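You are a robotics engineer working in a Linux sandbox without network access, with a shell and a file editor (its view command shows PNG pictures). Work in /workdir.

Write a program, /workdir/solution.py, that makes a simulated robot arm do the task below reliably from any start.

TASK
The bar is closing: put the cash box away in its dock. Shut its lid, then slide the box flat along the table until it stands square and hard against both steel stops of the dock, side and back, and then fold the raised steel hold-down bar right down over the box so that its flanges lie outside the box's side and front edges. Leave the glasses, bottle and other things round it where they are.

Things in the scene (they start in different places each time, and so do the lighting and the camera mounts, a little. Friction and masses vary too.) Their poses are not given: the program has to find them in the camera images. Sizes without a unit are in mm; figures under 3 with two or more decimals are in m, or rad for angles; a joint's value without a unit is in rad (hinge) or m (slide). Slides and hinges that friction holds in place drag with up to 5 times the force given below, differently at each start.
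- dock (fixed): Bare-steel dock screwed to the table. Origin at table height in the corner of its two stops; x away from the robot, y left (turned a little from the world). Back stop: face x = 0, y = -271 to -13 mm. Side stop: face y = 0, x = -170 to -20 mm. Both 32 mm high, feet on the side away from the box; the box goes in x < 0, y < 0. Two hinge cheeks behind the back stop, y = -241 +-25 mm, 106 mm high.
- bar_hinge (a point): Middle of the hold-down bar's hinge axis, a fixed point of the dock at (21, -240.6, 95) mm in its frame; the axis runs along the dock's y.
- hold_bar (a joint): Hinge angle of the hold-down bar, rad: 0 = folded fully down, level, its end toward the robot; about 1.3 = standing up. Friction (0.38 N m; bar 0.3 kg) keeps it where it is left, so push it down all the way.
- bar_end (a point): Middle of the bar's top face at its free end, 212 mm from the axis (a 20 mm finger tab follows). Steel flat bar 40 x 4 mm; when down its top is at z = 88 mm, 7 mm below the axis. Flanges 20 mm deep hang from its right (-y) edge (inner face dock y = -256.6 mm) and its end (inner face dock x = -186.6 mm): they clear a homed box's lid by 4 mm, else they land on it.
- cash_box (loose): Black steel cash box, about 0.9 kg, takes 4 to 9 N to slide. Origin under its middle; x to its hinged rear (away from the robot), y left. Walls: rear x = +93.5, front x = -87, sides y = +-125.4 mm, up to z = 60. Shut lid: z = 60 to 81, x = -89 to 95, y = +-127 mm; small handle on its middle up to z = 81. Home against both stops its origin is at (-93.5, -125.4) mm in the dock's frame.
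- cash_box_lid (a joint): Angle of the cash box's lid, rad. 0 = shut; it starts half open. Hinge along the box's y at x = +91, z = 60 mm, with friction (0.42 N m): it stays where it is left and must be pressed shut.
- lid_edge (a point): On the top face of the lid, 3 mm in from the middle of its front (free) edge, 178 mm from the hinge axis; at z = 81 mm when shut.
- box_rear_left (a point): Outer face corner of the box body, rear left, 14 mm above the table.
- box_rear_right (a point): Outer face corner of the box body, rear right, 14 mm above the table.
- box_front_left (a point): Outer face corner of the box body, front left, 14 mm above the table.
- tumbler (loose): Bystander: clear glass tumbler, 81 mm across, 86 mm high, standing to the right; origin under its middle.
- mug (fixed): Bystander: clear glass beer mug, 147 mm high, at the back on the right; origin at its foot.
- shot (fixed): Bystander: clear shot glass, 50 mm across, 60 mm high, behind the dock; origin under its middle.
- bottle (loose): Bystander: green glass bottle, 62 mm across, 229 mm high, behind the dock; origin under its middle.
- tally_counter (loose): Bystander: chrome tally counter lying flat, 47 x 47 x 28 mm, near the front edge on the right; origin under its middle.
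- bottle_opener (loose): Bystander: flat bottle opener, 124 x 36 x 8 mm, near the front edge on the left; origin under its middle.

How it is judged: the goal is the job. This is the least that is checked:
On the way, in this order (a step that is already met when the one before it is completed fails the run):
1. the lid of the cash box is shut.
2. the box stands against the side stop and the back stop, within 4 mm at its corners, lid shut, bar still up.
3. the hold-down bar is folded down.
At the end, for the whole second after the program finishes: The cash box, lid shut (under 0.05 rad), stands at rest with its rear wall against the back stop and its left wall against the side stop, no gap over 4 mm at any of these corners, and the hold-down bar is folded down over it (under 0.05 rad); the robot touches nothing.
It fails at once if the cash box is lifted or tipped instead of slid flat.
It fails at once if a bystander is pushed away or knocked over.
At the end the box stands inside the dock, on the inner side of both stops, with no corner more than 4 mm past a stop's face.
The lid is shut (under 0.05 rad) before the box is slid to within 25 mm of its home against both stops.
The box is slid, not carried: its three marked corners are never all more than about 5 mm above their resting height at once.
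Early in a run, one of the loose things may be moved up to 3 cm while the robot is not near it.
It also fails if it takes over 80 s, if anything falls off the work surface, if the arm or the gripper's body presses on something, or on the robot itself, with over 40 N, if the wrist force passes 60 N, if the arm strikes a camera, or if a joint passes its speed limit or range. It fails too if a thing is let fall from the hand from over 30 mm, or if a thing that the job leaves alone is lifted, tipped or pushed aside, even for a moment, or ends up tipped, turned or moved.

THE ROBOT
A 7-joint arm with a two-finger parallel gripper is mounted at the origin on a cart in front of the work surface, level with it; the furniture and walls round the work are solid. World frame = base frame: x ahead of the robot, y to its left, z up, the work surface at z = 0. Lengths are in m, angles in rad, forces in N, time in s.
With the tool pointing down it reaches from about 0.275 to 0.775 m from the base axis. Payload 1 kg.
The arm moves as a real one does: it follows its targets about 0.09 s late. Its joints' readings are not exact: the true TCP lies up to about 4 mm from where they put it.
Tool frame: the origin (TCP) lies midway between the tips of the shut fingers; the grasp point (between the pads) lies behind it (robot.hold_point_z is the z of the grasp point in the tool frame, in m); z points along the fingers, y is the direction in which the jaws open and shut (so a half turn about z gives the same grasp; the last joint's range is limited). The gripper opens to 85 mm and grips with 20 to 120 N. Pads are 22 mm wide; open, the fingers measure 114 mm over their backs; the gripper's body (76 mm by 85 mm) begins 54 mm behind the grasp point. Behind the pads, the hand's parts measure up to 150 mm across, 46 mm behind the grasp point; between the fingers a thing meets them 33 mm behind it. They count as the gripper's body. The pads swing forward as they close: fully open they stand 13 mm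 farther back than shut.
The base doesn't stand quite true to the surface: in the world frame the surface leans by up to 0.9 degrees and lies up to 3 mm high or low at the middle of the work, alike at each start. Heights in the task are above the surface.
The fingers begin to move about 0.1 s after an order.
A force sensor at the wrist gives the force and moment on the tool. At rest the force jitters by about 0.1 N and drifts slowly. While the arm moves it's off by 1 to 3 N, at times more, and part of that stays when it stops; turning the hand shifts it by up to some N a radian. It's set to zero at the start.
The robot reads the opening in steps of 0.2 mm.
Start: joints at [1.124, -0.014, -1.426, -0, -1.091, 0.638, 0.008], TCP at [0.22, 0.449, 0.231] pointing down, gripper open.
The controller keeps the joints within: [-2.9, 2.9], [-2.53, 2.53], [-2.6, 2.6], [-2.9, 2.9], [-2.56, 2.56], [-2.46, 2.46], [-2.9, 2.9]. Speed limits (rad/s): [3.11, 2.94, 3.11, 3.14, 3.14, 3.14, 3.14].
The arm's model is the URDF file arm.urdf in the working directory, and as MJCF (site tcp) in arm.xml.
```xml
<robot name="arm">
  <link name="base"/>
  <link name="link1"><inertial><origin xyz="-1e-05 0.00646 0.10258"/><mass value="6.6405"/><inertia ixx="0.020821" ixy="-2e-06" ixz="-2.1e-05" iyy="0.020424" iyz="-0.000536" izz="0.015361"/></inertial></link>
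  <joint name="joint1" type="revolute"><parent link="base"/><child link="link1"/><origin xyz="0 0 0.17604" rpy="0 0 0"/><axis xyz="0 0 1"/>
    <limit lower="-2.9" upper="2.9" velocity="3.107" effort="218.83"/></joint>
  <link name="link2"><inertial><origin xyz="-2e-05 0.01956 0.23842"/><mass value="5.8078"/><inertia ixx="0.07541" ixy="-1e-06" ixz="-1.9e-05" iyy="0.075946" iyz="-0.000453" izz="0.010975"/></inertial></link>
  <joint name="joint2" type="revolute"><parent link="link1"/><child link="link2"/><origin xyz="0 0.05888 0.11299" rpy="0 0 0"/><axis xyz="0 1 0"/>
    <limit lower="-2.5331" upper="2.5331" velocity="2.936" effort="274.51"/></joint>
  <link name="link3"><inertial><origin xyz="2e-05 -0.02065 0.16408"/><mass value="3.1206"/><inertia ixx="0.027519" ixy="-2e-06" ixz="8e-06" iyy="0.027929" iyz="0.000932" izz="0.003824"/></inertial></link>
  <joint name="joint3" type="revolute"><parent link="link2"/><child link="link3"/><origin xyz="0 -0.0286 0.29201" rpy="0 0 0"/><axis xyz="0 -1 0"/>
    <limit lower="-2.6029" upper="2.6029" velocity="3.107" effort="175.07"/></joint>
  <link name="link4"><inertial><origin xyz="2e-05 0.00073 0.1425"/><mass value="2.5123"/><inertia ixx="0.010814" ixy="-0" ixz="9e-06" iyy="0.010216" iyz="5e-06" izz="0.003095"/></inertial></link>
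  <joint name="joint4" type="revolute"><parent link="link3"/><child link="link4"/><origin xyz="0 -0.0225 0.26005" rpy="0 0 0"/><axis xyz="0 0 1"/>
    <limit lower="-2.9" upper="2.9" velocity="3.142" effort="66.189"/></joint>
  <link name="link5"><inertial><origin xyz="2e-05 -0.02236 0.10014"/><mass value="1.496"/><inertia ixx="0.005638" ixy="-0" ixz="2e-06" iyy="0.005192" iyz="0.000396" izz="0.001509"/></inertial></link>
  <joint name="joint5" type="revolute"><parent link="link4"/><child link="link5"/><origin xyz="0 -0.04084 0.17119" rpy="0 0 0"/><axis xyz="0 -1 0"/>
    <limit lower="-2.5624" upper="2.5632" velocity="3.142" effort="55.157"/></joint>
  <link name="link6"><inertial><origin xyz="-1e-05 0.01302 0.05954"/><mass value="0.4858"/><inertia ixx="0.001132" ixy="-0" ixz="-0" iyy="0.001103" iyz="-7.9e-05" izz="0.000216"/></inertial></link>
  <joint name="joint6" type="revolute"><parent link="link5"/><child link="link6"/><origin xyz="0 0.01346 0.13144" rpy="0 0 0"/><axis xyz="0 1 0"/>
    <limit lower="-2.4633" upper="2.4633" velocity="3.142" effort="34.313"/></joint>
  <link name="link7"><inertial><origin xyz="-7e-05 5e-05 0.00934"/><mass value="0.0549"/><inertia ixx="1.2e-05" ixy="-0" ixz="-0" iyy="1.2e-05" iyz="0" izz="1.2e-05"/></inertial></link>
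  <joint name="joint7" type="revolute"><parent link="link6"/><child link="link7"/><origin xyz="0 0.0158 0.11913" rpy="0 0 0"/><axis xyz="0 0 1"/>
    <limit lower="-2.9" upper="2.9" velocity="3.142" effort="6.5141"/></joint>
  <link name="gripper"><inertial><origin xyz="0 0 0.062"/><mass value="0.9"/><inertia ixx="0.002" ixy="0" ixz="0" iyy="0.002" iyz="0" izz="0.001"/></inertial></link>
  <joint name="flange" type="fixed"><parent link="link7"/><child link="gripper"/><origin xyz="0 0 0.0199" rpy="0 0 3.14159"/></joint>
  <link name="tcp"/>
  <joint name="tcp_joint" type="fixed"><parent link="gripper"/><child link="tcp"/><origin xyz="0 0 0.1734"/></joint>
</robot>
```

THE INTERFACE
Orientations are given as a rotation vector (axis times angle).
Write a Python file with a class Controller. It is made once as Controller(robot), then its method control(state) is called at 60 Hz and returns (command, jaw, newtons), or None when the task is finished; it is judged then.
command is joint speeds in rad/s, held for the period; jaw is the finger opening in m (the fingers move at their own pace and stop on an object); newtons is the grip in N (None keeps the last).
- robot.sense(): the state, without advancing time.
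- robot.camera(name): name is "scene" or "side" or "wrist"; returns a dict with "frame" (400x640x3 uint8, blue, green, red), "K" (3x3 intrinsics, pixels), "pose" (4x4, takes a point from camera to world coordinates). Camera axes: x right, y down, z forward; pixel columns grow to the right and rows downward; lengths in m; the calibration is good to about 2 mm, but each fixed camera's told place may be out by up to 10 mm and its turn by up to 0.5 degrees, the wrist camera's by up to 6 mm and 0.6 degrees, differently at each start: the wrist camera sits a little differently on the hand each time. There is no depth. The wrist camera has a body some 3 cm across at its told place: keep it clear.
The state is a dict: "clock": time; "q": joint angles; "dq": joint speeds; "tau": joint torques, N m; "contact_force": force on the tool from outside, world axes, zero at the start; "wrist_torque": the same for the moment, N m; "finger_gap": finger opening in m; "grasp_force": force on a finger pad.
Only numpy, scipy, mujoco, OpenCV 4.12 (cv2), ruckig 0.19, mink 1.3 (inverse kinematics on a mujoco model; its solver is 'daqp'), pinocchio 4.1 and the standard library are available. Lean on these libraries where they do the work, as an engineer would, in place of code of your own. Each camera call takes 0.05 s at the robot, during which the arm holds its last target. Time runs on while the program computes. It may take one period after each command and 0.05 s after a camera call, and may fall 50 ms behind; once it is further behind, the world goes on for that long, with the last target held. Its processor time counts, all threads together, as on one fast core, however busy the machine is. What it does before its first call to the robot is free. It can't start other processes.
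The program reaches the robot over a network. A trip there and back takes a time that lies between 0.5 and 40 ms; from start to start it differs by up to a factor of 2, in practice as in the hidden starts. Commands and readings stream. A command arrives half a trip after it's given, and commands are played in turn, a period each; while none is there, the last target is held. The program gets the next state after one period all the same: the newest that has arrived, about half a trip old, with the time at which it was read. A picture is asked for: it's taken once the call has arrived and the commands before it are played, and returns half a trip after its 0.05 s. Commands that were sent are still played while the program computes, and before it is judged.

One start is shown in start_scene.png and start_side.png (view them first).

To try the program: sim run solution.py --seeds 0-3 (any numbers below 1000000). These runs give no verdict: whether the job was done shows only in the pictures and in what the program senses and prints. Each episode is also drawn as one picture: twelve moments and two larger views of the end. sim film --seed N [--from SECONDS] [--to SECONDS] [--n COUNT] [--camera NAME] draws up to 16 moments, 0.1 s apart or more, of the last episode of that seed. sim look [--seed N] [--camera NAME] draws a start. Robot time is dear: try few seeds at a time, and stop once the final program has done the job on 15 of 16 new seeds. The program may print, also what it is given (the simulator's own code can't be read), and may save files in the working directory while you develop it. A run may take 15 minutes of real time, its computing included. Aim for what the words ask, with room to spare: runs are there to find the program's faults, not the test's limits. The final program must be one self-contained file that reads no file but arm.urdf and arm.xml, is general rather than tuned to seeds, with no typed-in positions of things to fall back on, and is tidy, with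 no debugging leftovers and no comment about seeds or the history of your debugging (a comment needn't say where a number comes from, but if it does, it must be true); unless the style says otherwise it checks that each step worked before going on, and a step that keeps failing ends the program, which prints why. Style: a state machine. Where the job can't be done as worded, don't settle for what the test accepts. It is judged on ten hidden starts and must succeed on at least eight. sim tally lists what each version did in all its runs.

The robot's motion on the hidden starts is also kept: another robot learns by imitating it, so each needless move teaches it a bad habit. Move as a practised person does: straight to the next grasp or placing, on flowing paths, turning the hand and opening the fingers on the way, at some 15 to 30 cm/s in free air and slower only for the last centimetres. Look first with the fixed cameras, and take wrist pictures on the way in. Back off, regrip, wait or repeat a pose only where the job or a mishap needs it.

View /workdir/start_scene.png

View /workdir/start_side.png

```bash
cd /workdir; ls -la; cat arm.xml; sim --help; sim run --help; sim look --help; sim film --help; nproc; python -V
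```

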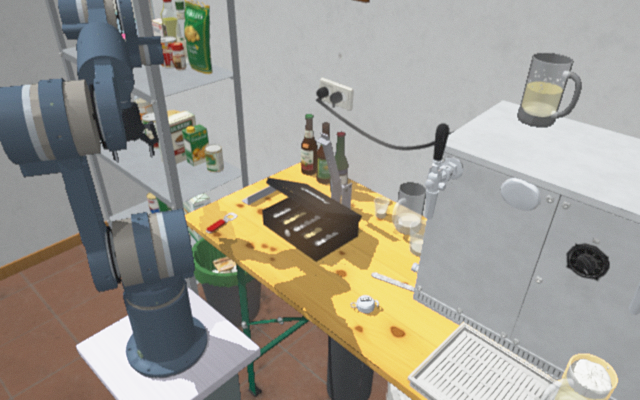

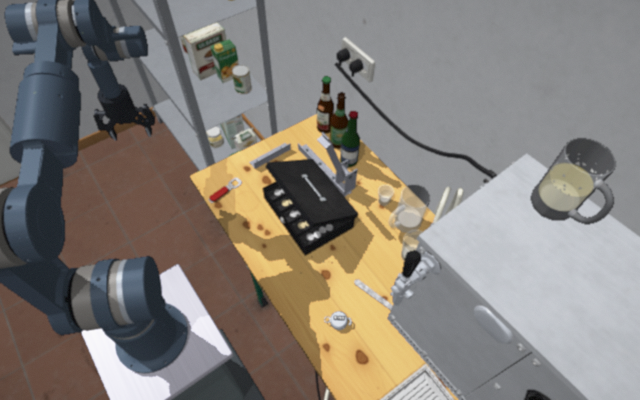

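```text
total 760
drwxr-xr-x  3 agent agent   4096 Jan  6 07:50 .
drwxr-xr-x 23 root  root    4096 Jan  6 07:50 ..
-rw-r--r--  1 agent agent   3490 Jan  1  1970 arm.urdf
-rw-r--r--  1 agent agent   2422 Jan  1  1970 arm.xml
drwxr-xr-x  2 agent agent   4096 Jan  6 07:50 pics
-rw-r--r--  1 agent agent 409196 Jan  1  1970 start_scene.png
-rw-r--r--  1 agent agent 348097 Jan  1  1970 start_side.png
<mujoco model="arm">
  <compiler angle="radian" eulerseq="XYZ"/>
  <worldbody>
    <body name="link1" pos="0 0 0.17604" euler="0 0 0">
      <joint name="joint1" axis="0 0 1" range="-2.9 2.9" armature="6.94"/>
      <inertial pos="-1e-05 0.00646 0.10258" mass="6.6405" fullinertia="0.020821 0.020424 0.015361 -2e-06 -2.1e-05 -0.000536"/>
      <body name="link2" pos="0 0.05888 0.11299" euler="0 0 0">
        <joint name="joint2" axis="0 1 0" range="-2.5331 2.5331" armature="11.4"/>
        <inertial pos="-2e-05 0.01956 0.23842" mass="5.8078" fullinertia="0.07541 0.075946 0.010975 -1e-06 -1.9e-05 -0.000453"/>
        <body name="link3" pos="0 -0.0286 0.29201" euler="0 0 0">
          <joint name="joint3" axis="0 -1 0" range="-2.6029 2.6029" armature="6.5"/>
          <inertial pos="2e-05 -0.02065 0.16408" mass="3.1206" fullinertia="0.027519 0.027929 0.003824 -2e-06 8e-06 0.000932"/>
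          <body name="link4" pos="0 -0.0225 0.26005" euler="0 0 0">
            <joint name="joint4" axis="0 0 1" range="-2.9 2.9" armature="0.845"/>
            <inertial pos="2e-05 0.00073 0.1425" mass="2.5123" fullinertia="0.010814 0.010216 0.003095 -0 9e-06 5e-06"/>
            <body name="link5" pos="0 -0.04084 0.17119" euler="0 0 0">
              <joint name="joint5" axis="0 -1 0" range="-2.5624 2.5632" armature="0.418"/>
              <inertial pos="2e-05 -0.02236 0.10014" mass="1.496" fullinertia="0.005638 0.005192 0.001509 -0 2e-06 0.000396"/>
              <body name="link6" pos="0 0.01346 0.13144" euler="0 0 0">
                <joint name="joint6" axis="0 1 0" range="-2.4633 2.4633" armature="0.24"/>
                <inertial pos="-1e-05 0.01302 0.05954" mass="0.4858" fullinertia="0.001132 0.001103 0.000216 -0 -0 -7.9e-05"/>
                <body name="link7" pos="0 0.0158 0.11913" euler="0 0 0">
                  <joint name="joint7" axis="0 0 1" range="-2.9 2.9" armature="0.0121"/>
                  <inertial pos="-7e-05 5e-05 0.00934" mass="0.0549" fullinertia="1.2e-05 1.2e-05 1.2e-05 -0 -0 0"/>
                  <body name="gripper" pos="0 0 0.0199" euler="0 0 3.14159">
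                    <inertial pos="0 0 0.062" mass="0.9" diaginertia="0.002 0.002 0.001"/>
                    <site name="tcp" pos="0 0 0.1734"/>
                  </body>
                </body>
              </body>
            </body>
          </body>
        </body>
      </body>
    </body>
  </worldbody>
</mujoco>usage: sim [-h] {run,look,film,tally} ...

positional arguments:
  {run,look,film,tally}

options:
  -h, --help            show this help message and exit
usage: sim run [-h] [--seeds SEEDS] [--film] program

positional arguments:
  program

options:
  -h, --help     show this help message and exit
  --seeds SEEDS
  --film
usage: sim look [-h] [--seed SEED] [--camera CAMERA]

options:
  -h, --help       show this help message and exit
  --seed SEED
  --camera CAMERA
usage: sim film [-h] [--seed SEED] [--from START] [--to STOP] [--n N]
                [--camera CAMERA]

options:
  -h, --help       show this help message and exit
  --seed SEED
  --from START
  --to STOP
  --n N
  --camera CAMERA
4
Python 3.13.15
```

```bash
cd /workdir; for s in 0 1 2; do sim look --seed $s; done; sim look --seed 0 --camera wrist; sim look --seed 0 --camera side;  ls -la pics; sim tally
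```

```bash
cd /workdir; python -c "
import cv2
a=cv2.imread('start_scene.png');b=cv2.imread('start_side.png');print(a.shape)
cv2.imwrite('pics/z1.png',cv2.resize(a[100:300,180:460],None,fx=4,fy=4,interpolation=cv2.INTER_CUBIC))
cv2.imwrite('pics/z2.png',cv2.resize(b[70:270,180:460],None,fx=4,fy=4,interpolation=cv2.INTER_CUBIC))"
```

```text
picture: /workdir/pics/look_1.png
picture: /workdir/pics/look_2.png
picture: /workdir/pics/look_3.png
picture: /workdir/pics/look_4.png
picture: /workdir/pics/look_5.png
total 1852
drwxr-xr-x 2 agent agent   4096 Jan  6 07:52 .
drwxr-xr-x 3 agent agent   4096 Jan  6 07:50 ..
-rw-r--r-- 1 agent agent 407242 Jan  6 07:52 look_1.png
-rw-r--r-- 1 agent agent 411212 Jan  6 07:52 look_2.png
-rw-r--r-- 1 agent agent 415840 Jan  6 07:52 look_3.png
-rw-r--r-- 1 agent agent 293202 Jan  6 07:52 look_4.png
-rw-r--r-- 1 agent agent 350384 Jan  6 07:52 look_5.png
no runs yet
```

```text
(400, 640, 3)
```

View /workdir/pics/z1.png

View /workdir/pics/z2.png

View /workdir/pics/look_2.png

View /workdir/pics/look_3.png

View /workdir/pics/look_4.png

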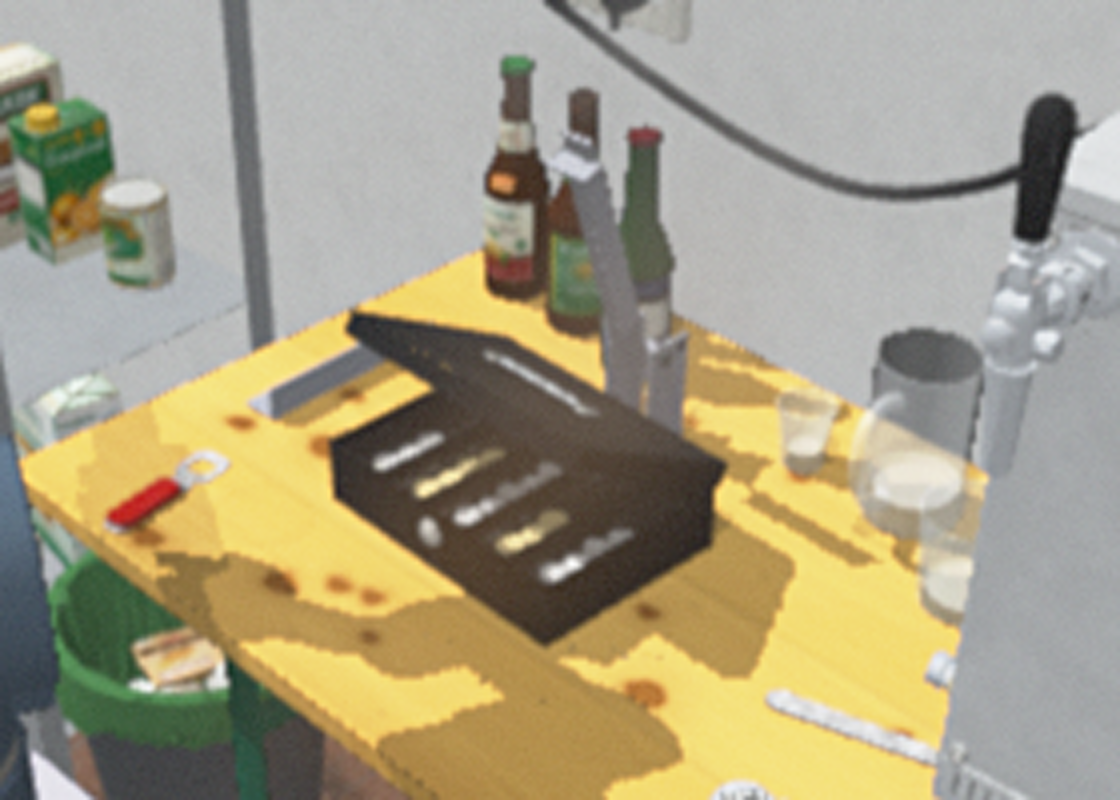

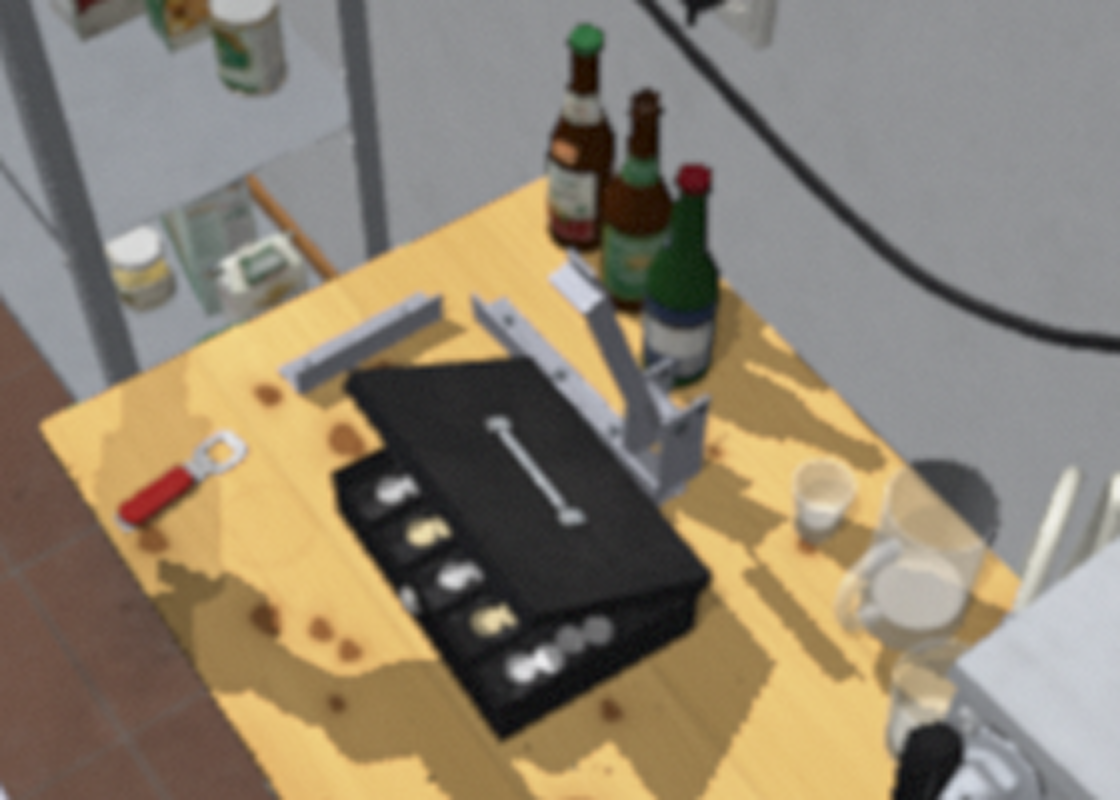

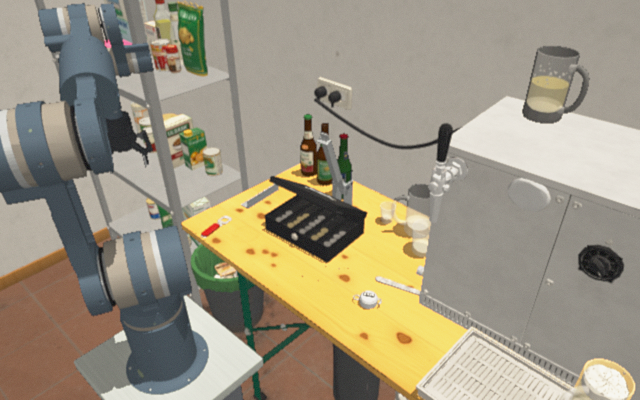

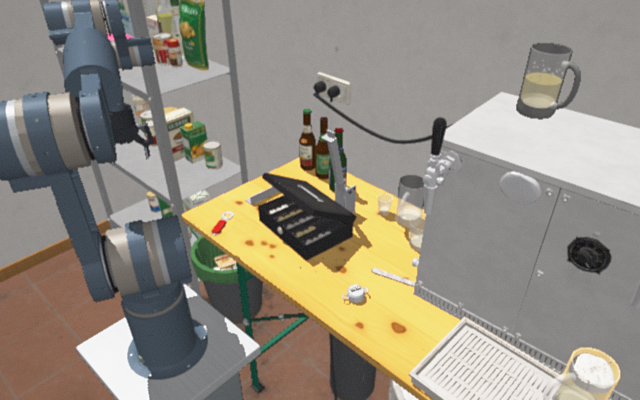

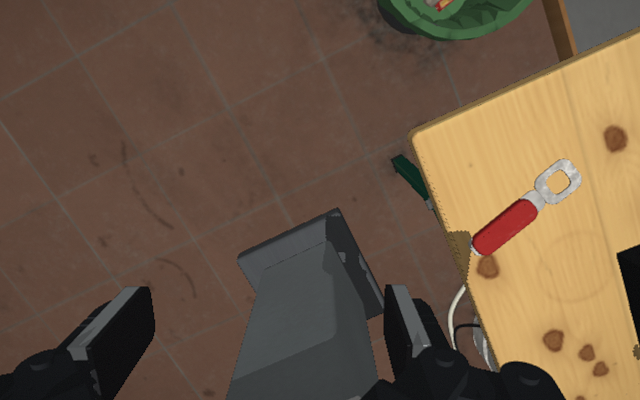

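```bash
cd /workdir; mkdir -p dev data; cat > dev/cap.py <<'E'
import numpy as np, pickle, time, os
class Controller:
    def __init__(s, robot):
        s.r=robot
    def control(s, st):
        d={n:s.r.camera(n) for n in ("scene","side","wrist")}
        d['state']=st
        print(s.r.hold_point_z, [a for a in dir(s.r) if not a.startswith('_')], st)
        pickle.dump(d,open('data/cap_%d.pkl'%time.time_ns(),'wb'))
        return None
E
time sim run dev/cap.py --seeds 0-1; ls data; python -c "
import pickle,glob,numpy as np
np.set_printoptions(precision=4,suppress=True)
for f in sorted(glob.glob('data/*.pkl')):
  d=pickle.load(open(f,'rb'))
  for n in ('scene','side','wrist'): print(n,d[n]['K'],d[n]['pose'],d[n].keys(),sep='\n')
"
```

```text
seed 0: ran (1.46 s)
  peaks (forces smoothed over 0.04 s; joint_speed as a share of its limit): {'wrist_N': 0.06, 'joint_speed': 0.0}
  printed:
    -0.0187 ['Unreachable', 'camera', 'hold_point_z', 'sense'] {'clock': 0.0, 'q': array([ 1.12360226e+00, -1.37484683e-02, -1.42676129e+00,  5.75607386e-05,
           -1.09149301e+00,  6.38396838e-01,  7.60245479e-03]), 'dq': array([-2.12198589e-03, -9.34488800e-04, -1.78773750e-03, -4.46134322e-05,
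            6.52620475e-04,  2.96199127e-03,  3.03793082e-04]), 'tau': array([-2.26485583e-01, -2.82942993e+01,  3.65451666e+01, -1.09628783e+00,
            1.96494382e+00, -7.22047147e-04,  9.66600615e-03]), 'contact_force': array([0., 0., 0.]), 'wrist_torque': array([-0.00397239, -0.00256949, -0.0059751 ]), 'grasp_force': 0.0, 'finger_gap': 0.085462}
seed 1: ran (1.46 s)
  peaks (forces smoothed over 0.04 s; joint_speed as a share of its limit): {'wrist_N': 0.06, 'joint_speed': 0.0}
  printed:
    -0.0187 ['Unreachable', 'camera', 'hold_point_z', 'sense'] {'clock': 0.0, 'q': array([ 1.12360382e+00, -1.37470403e-02, -1.42676347e+00,  5.60097496e-05,
           -1.09149257e+00,  6.38400959e-01,  7.59937496e-03]), 'dq': array([-0.00180507, -0.00012965,  0.002347  ,  0.00183022,  0.00092466,
            0.00131697,  0.00092468]), 'tau': array([-2.25074780e-01, -2.82838016e+01,  3.65502133e+01, -1.08379147e+00,
            1.97429505e+00,  3.30981098e-03,  9.50164016e-03]), 'contact_force': array([0., 0., 0.]), 'wrist_torque': array([ 0.00589629, -0.01349043,  0.00399128]), 'grasp_force': 0.0, 'finger_gap': 0.085462}
2 run
cap_1799221984428319182.pkl
cap_1799221984685115478.pkl
scene
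[[486.379    0.     325.4496]
 [  0.     486.379  208.2966]
 [  0.       0.       1.    ]]
[[ 0.6623 -0.452   0.5975 -0.2968]
 [-0.7484 -0.3626  0.5553 -0.7782]
 [-0.0344 -0.815  -0.5785  0.9341]
 [ 0.      0.      0.      1.    ]]
dict_keys(['frame', 'K', 'pose'])
side
[[436.9145   0.     320.8292]
 [  0.     436.9145 195.1905]
 [  0.       0.       1.    ]]
[[ 0.7471 -0.5653  0.3496  0.1244]
 [-0.6643 -0.6169  0.422  -0.5123]
 [-0.0229 -0.5476 -0.8364  1.1782]
 [ 0.      0.      0.      1.    ]]
dict_keys(['frame', 'K', 'pose'])
wrist
[[390.8501   0.     322.8633]
 [  0.     390.8501 204.8191]
 [  0.       0.       1.    ]]
[[ 0.8987 -0.4185 -0.1313  0.2734]
 [-0.4386 -0.8584 -0.2662  0.5061]
 [-0.0013  0.2968 -0.9549  0.3728]
 [ 0.      0.      0.      1.    ]]
dict_keys(['frame', 'K', 'pose'])
scene
[[486.379    0.     325.4496]
 [  0.     486.379  208.2966]
 [  0.       0.       1.    ]]
[[ 0.6726 -0.429   0.603  -0.2789]
 [-0.74   -0.3809  0.5544 -0.7587]
 [-0.0082 -0.819  -0.5737  0.9328]
 [ 0.      0.      0.      1.    ]]
dict_keys(['frame', 'K', 'pose'])
side
[[436.9145   0.     320.8292]
 [  0.     436.9145 195.1905]
 [  0.       0.       1.    ]]
[[ 0.7575 -0.561   0.3337  0.1423]
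 [-0.6527 -0.6423  0.4019 -0.5077]
 [-0.0111 -0.5222 -0.8527  1.2017]
 [ 0.      0.      0.      1.    ]]
dict_keys(['frame', 'K', 'pose'])
wrist
[[390.8501   0.     322.8633]
 [  0.     390.8501 204.8191]
 [  0.       0.       1.    ]]
[[ 0.8987 -0.4185 -0.1313  0.2734]
 [-0.4386 -0.8584 -0.2662  0.5061]
 [-0.0013  0.2968 -0.9549  0.3728]
 [ 0.      0.      0.      1.    ]]
dict_keys(['frame', 'K', 'pose'])

real	0m7.746s
user	0m0.029s
sys	0m0.016s
```

```bash
cd /workdir; cat > dev/util.py <<'E'
import numpy as np, cv2, mujoco, pickle, glob
np.set_printoptions(precision=4,suppress=True,linewidth=150)
m=mujoco.MjModel.from_xml_path('/workdir/arm.xml'); dd=mujoco.MjData(m)
def fk(q):
    dd.qpos[:]=q; mujoco.mj_kinematics(m,dd); T=np.eye(4); T[:3,:3]=dd.site_xmat[0].reshape(3,3); T[:3,3]=dd.site_xpos[0]; return T
def proj(c,P):
    T=c['pose']; p=(np.asarray(P)-T[:3,3])@T[:3,:3]; u=p@c['K'].T; return u[...,:2]/u[...,2:]
def back(c,u,z=0):
    T=c['pose']; d=T[:3,:3]@np.linalg.solve(c['K'],[u[0],u[1],1]); return T[:3,3]+d*(z-T[2,3])/d[2]
def ortho(c,z=0,x=(0.2,1.0),y=(-0.4,0.6),res=0.001):
    X,Y=np.meshgrid(np.arange(x[1],x[0],-res),np.arange(y[1],y[0],-res),indexing='ij')
    u=proj(c,np.stack([X,Y,0*X+z],-1)).astype(np.float32)
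    im=cv2.remap(c['frame'],u[...,0],u[...,1],cv2.INTER_CUBIC)
    for a in np.arange(-1,1.1,.1):
        r=int(round((x[1]-a)/res)); cv2.line(im,(0,r),(15,r),(255,0,0)); cv2.putText(im,'%.1f'%a,(15,r+4),0,.4,(255,0,0))
        r=int(round((y[1]-a)/res)); cv2.line(im,(r,0),(r,15),(255,0,0)); cv2.putText(im,'%.1f'%a,(r-10,28),0,.4,(255,0,0))
    return im
E
python -c "
import sys;sys.path.insert(0,'dev')
from util import *
f=sorted(glob.glob('data/*.pkl'))
d=pickle.load(open(f[0],'rb'))
T=fk(d['state']['q']);print(T);print(np.linalg.inv(T)@d['wrist']['pose'])
cv2.imwrite('pics/o.png',ortho(d['side']))
for u in [(340,330),(340,240)]: pass
"
```

View /workdir/pics/o.png

```text
[[ 0.4393  0.8984 -0.0006  0.2195]
 [ 0.8984 -0.4393 -0.0012  0.4489]
 [-0.0013 -0.     -1.      0.2307]
 [ 0.      0.      0.      1.    ]]
[[ 0.0008 -0.9553 -0.2956  0.0749]
 [ 1.      0.0011 -0.001   0.0233]
 [ 0.0013 -0.2956  0.9553 -0.1422]
 [ 0.      0.      0.      1.    ]]
```

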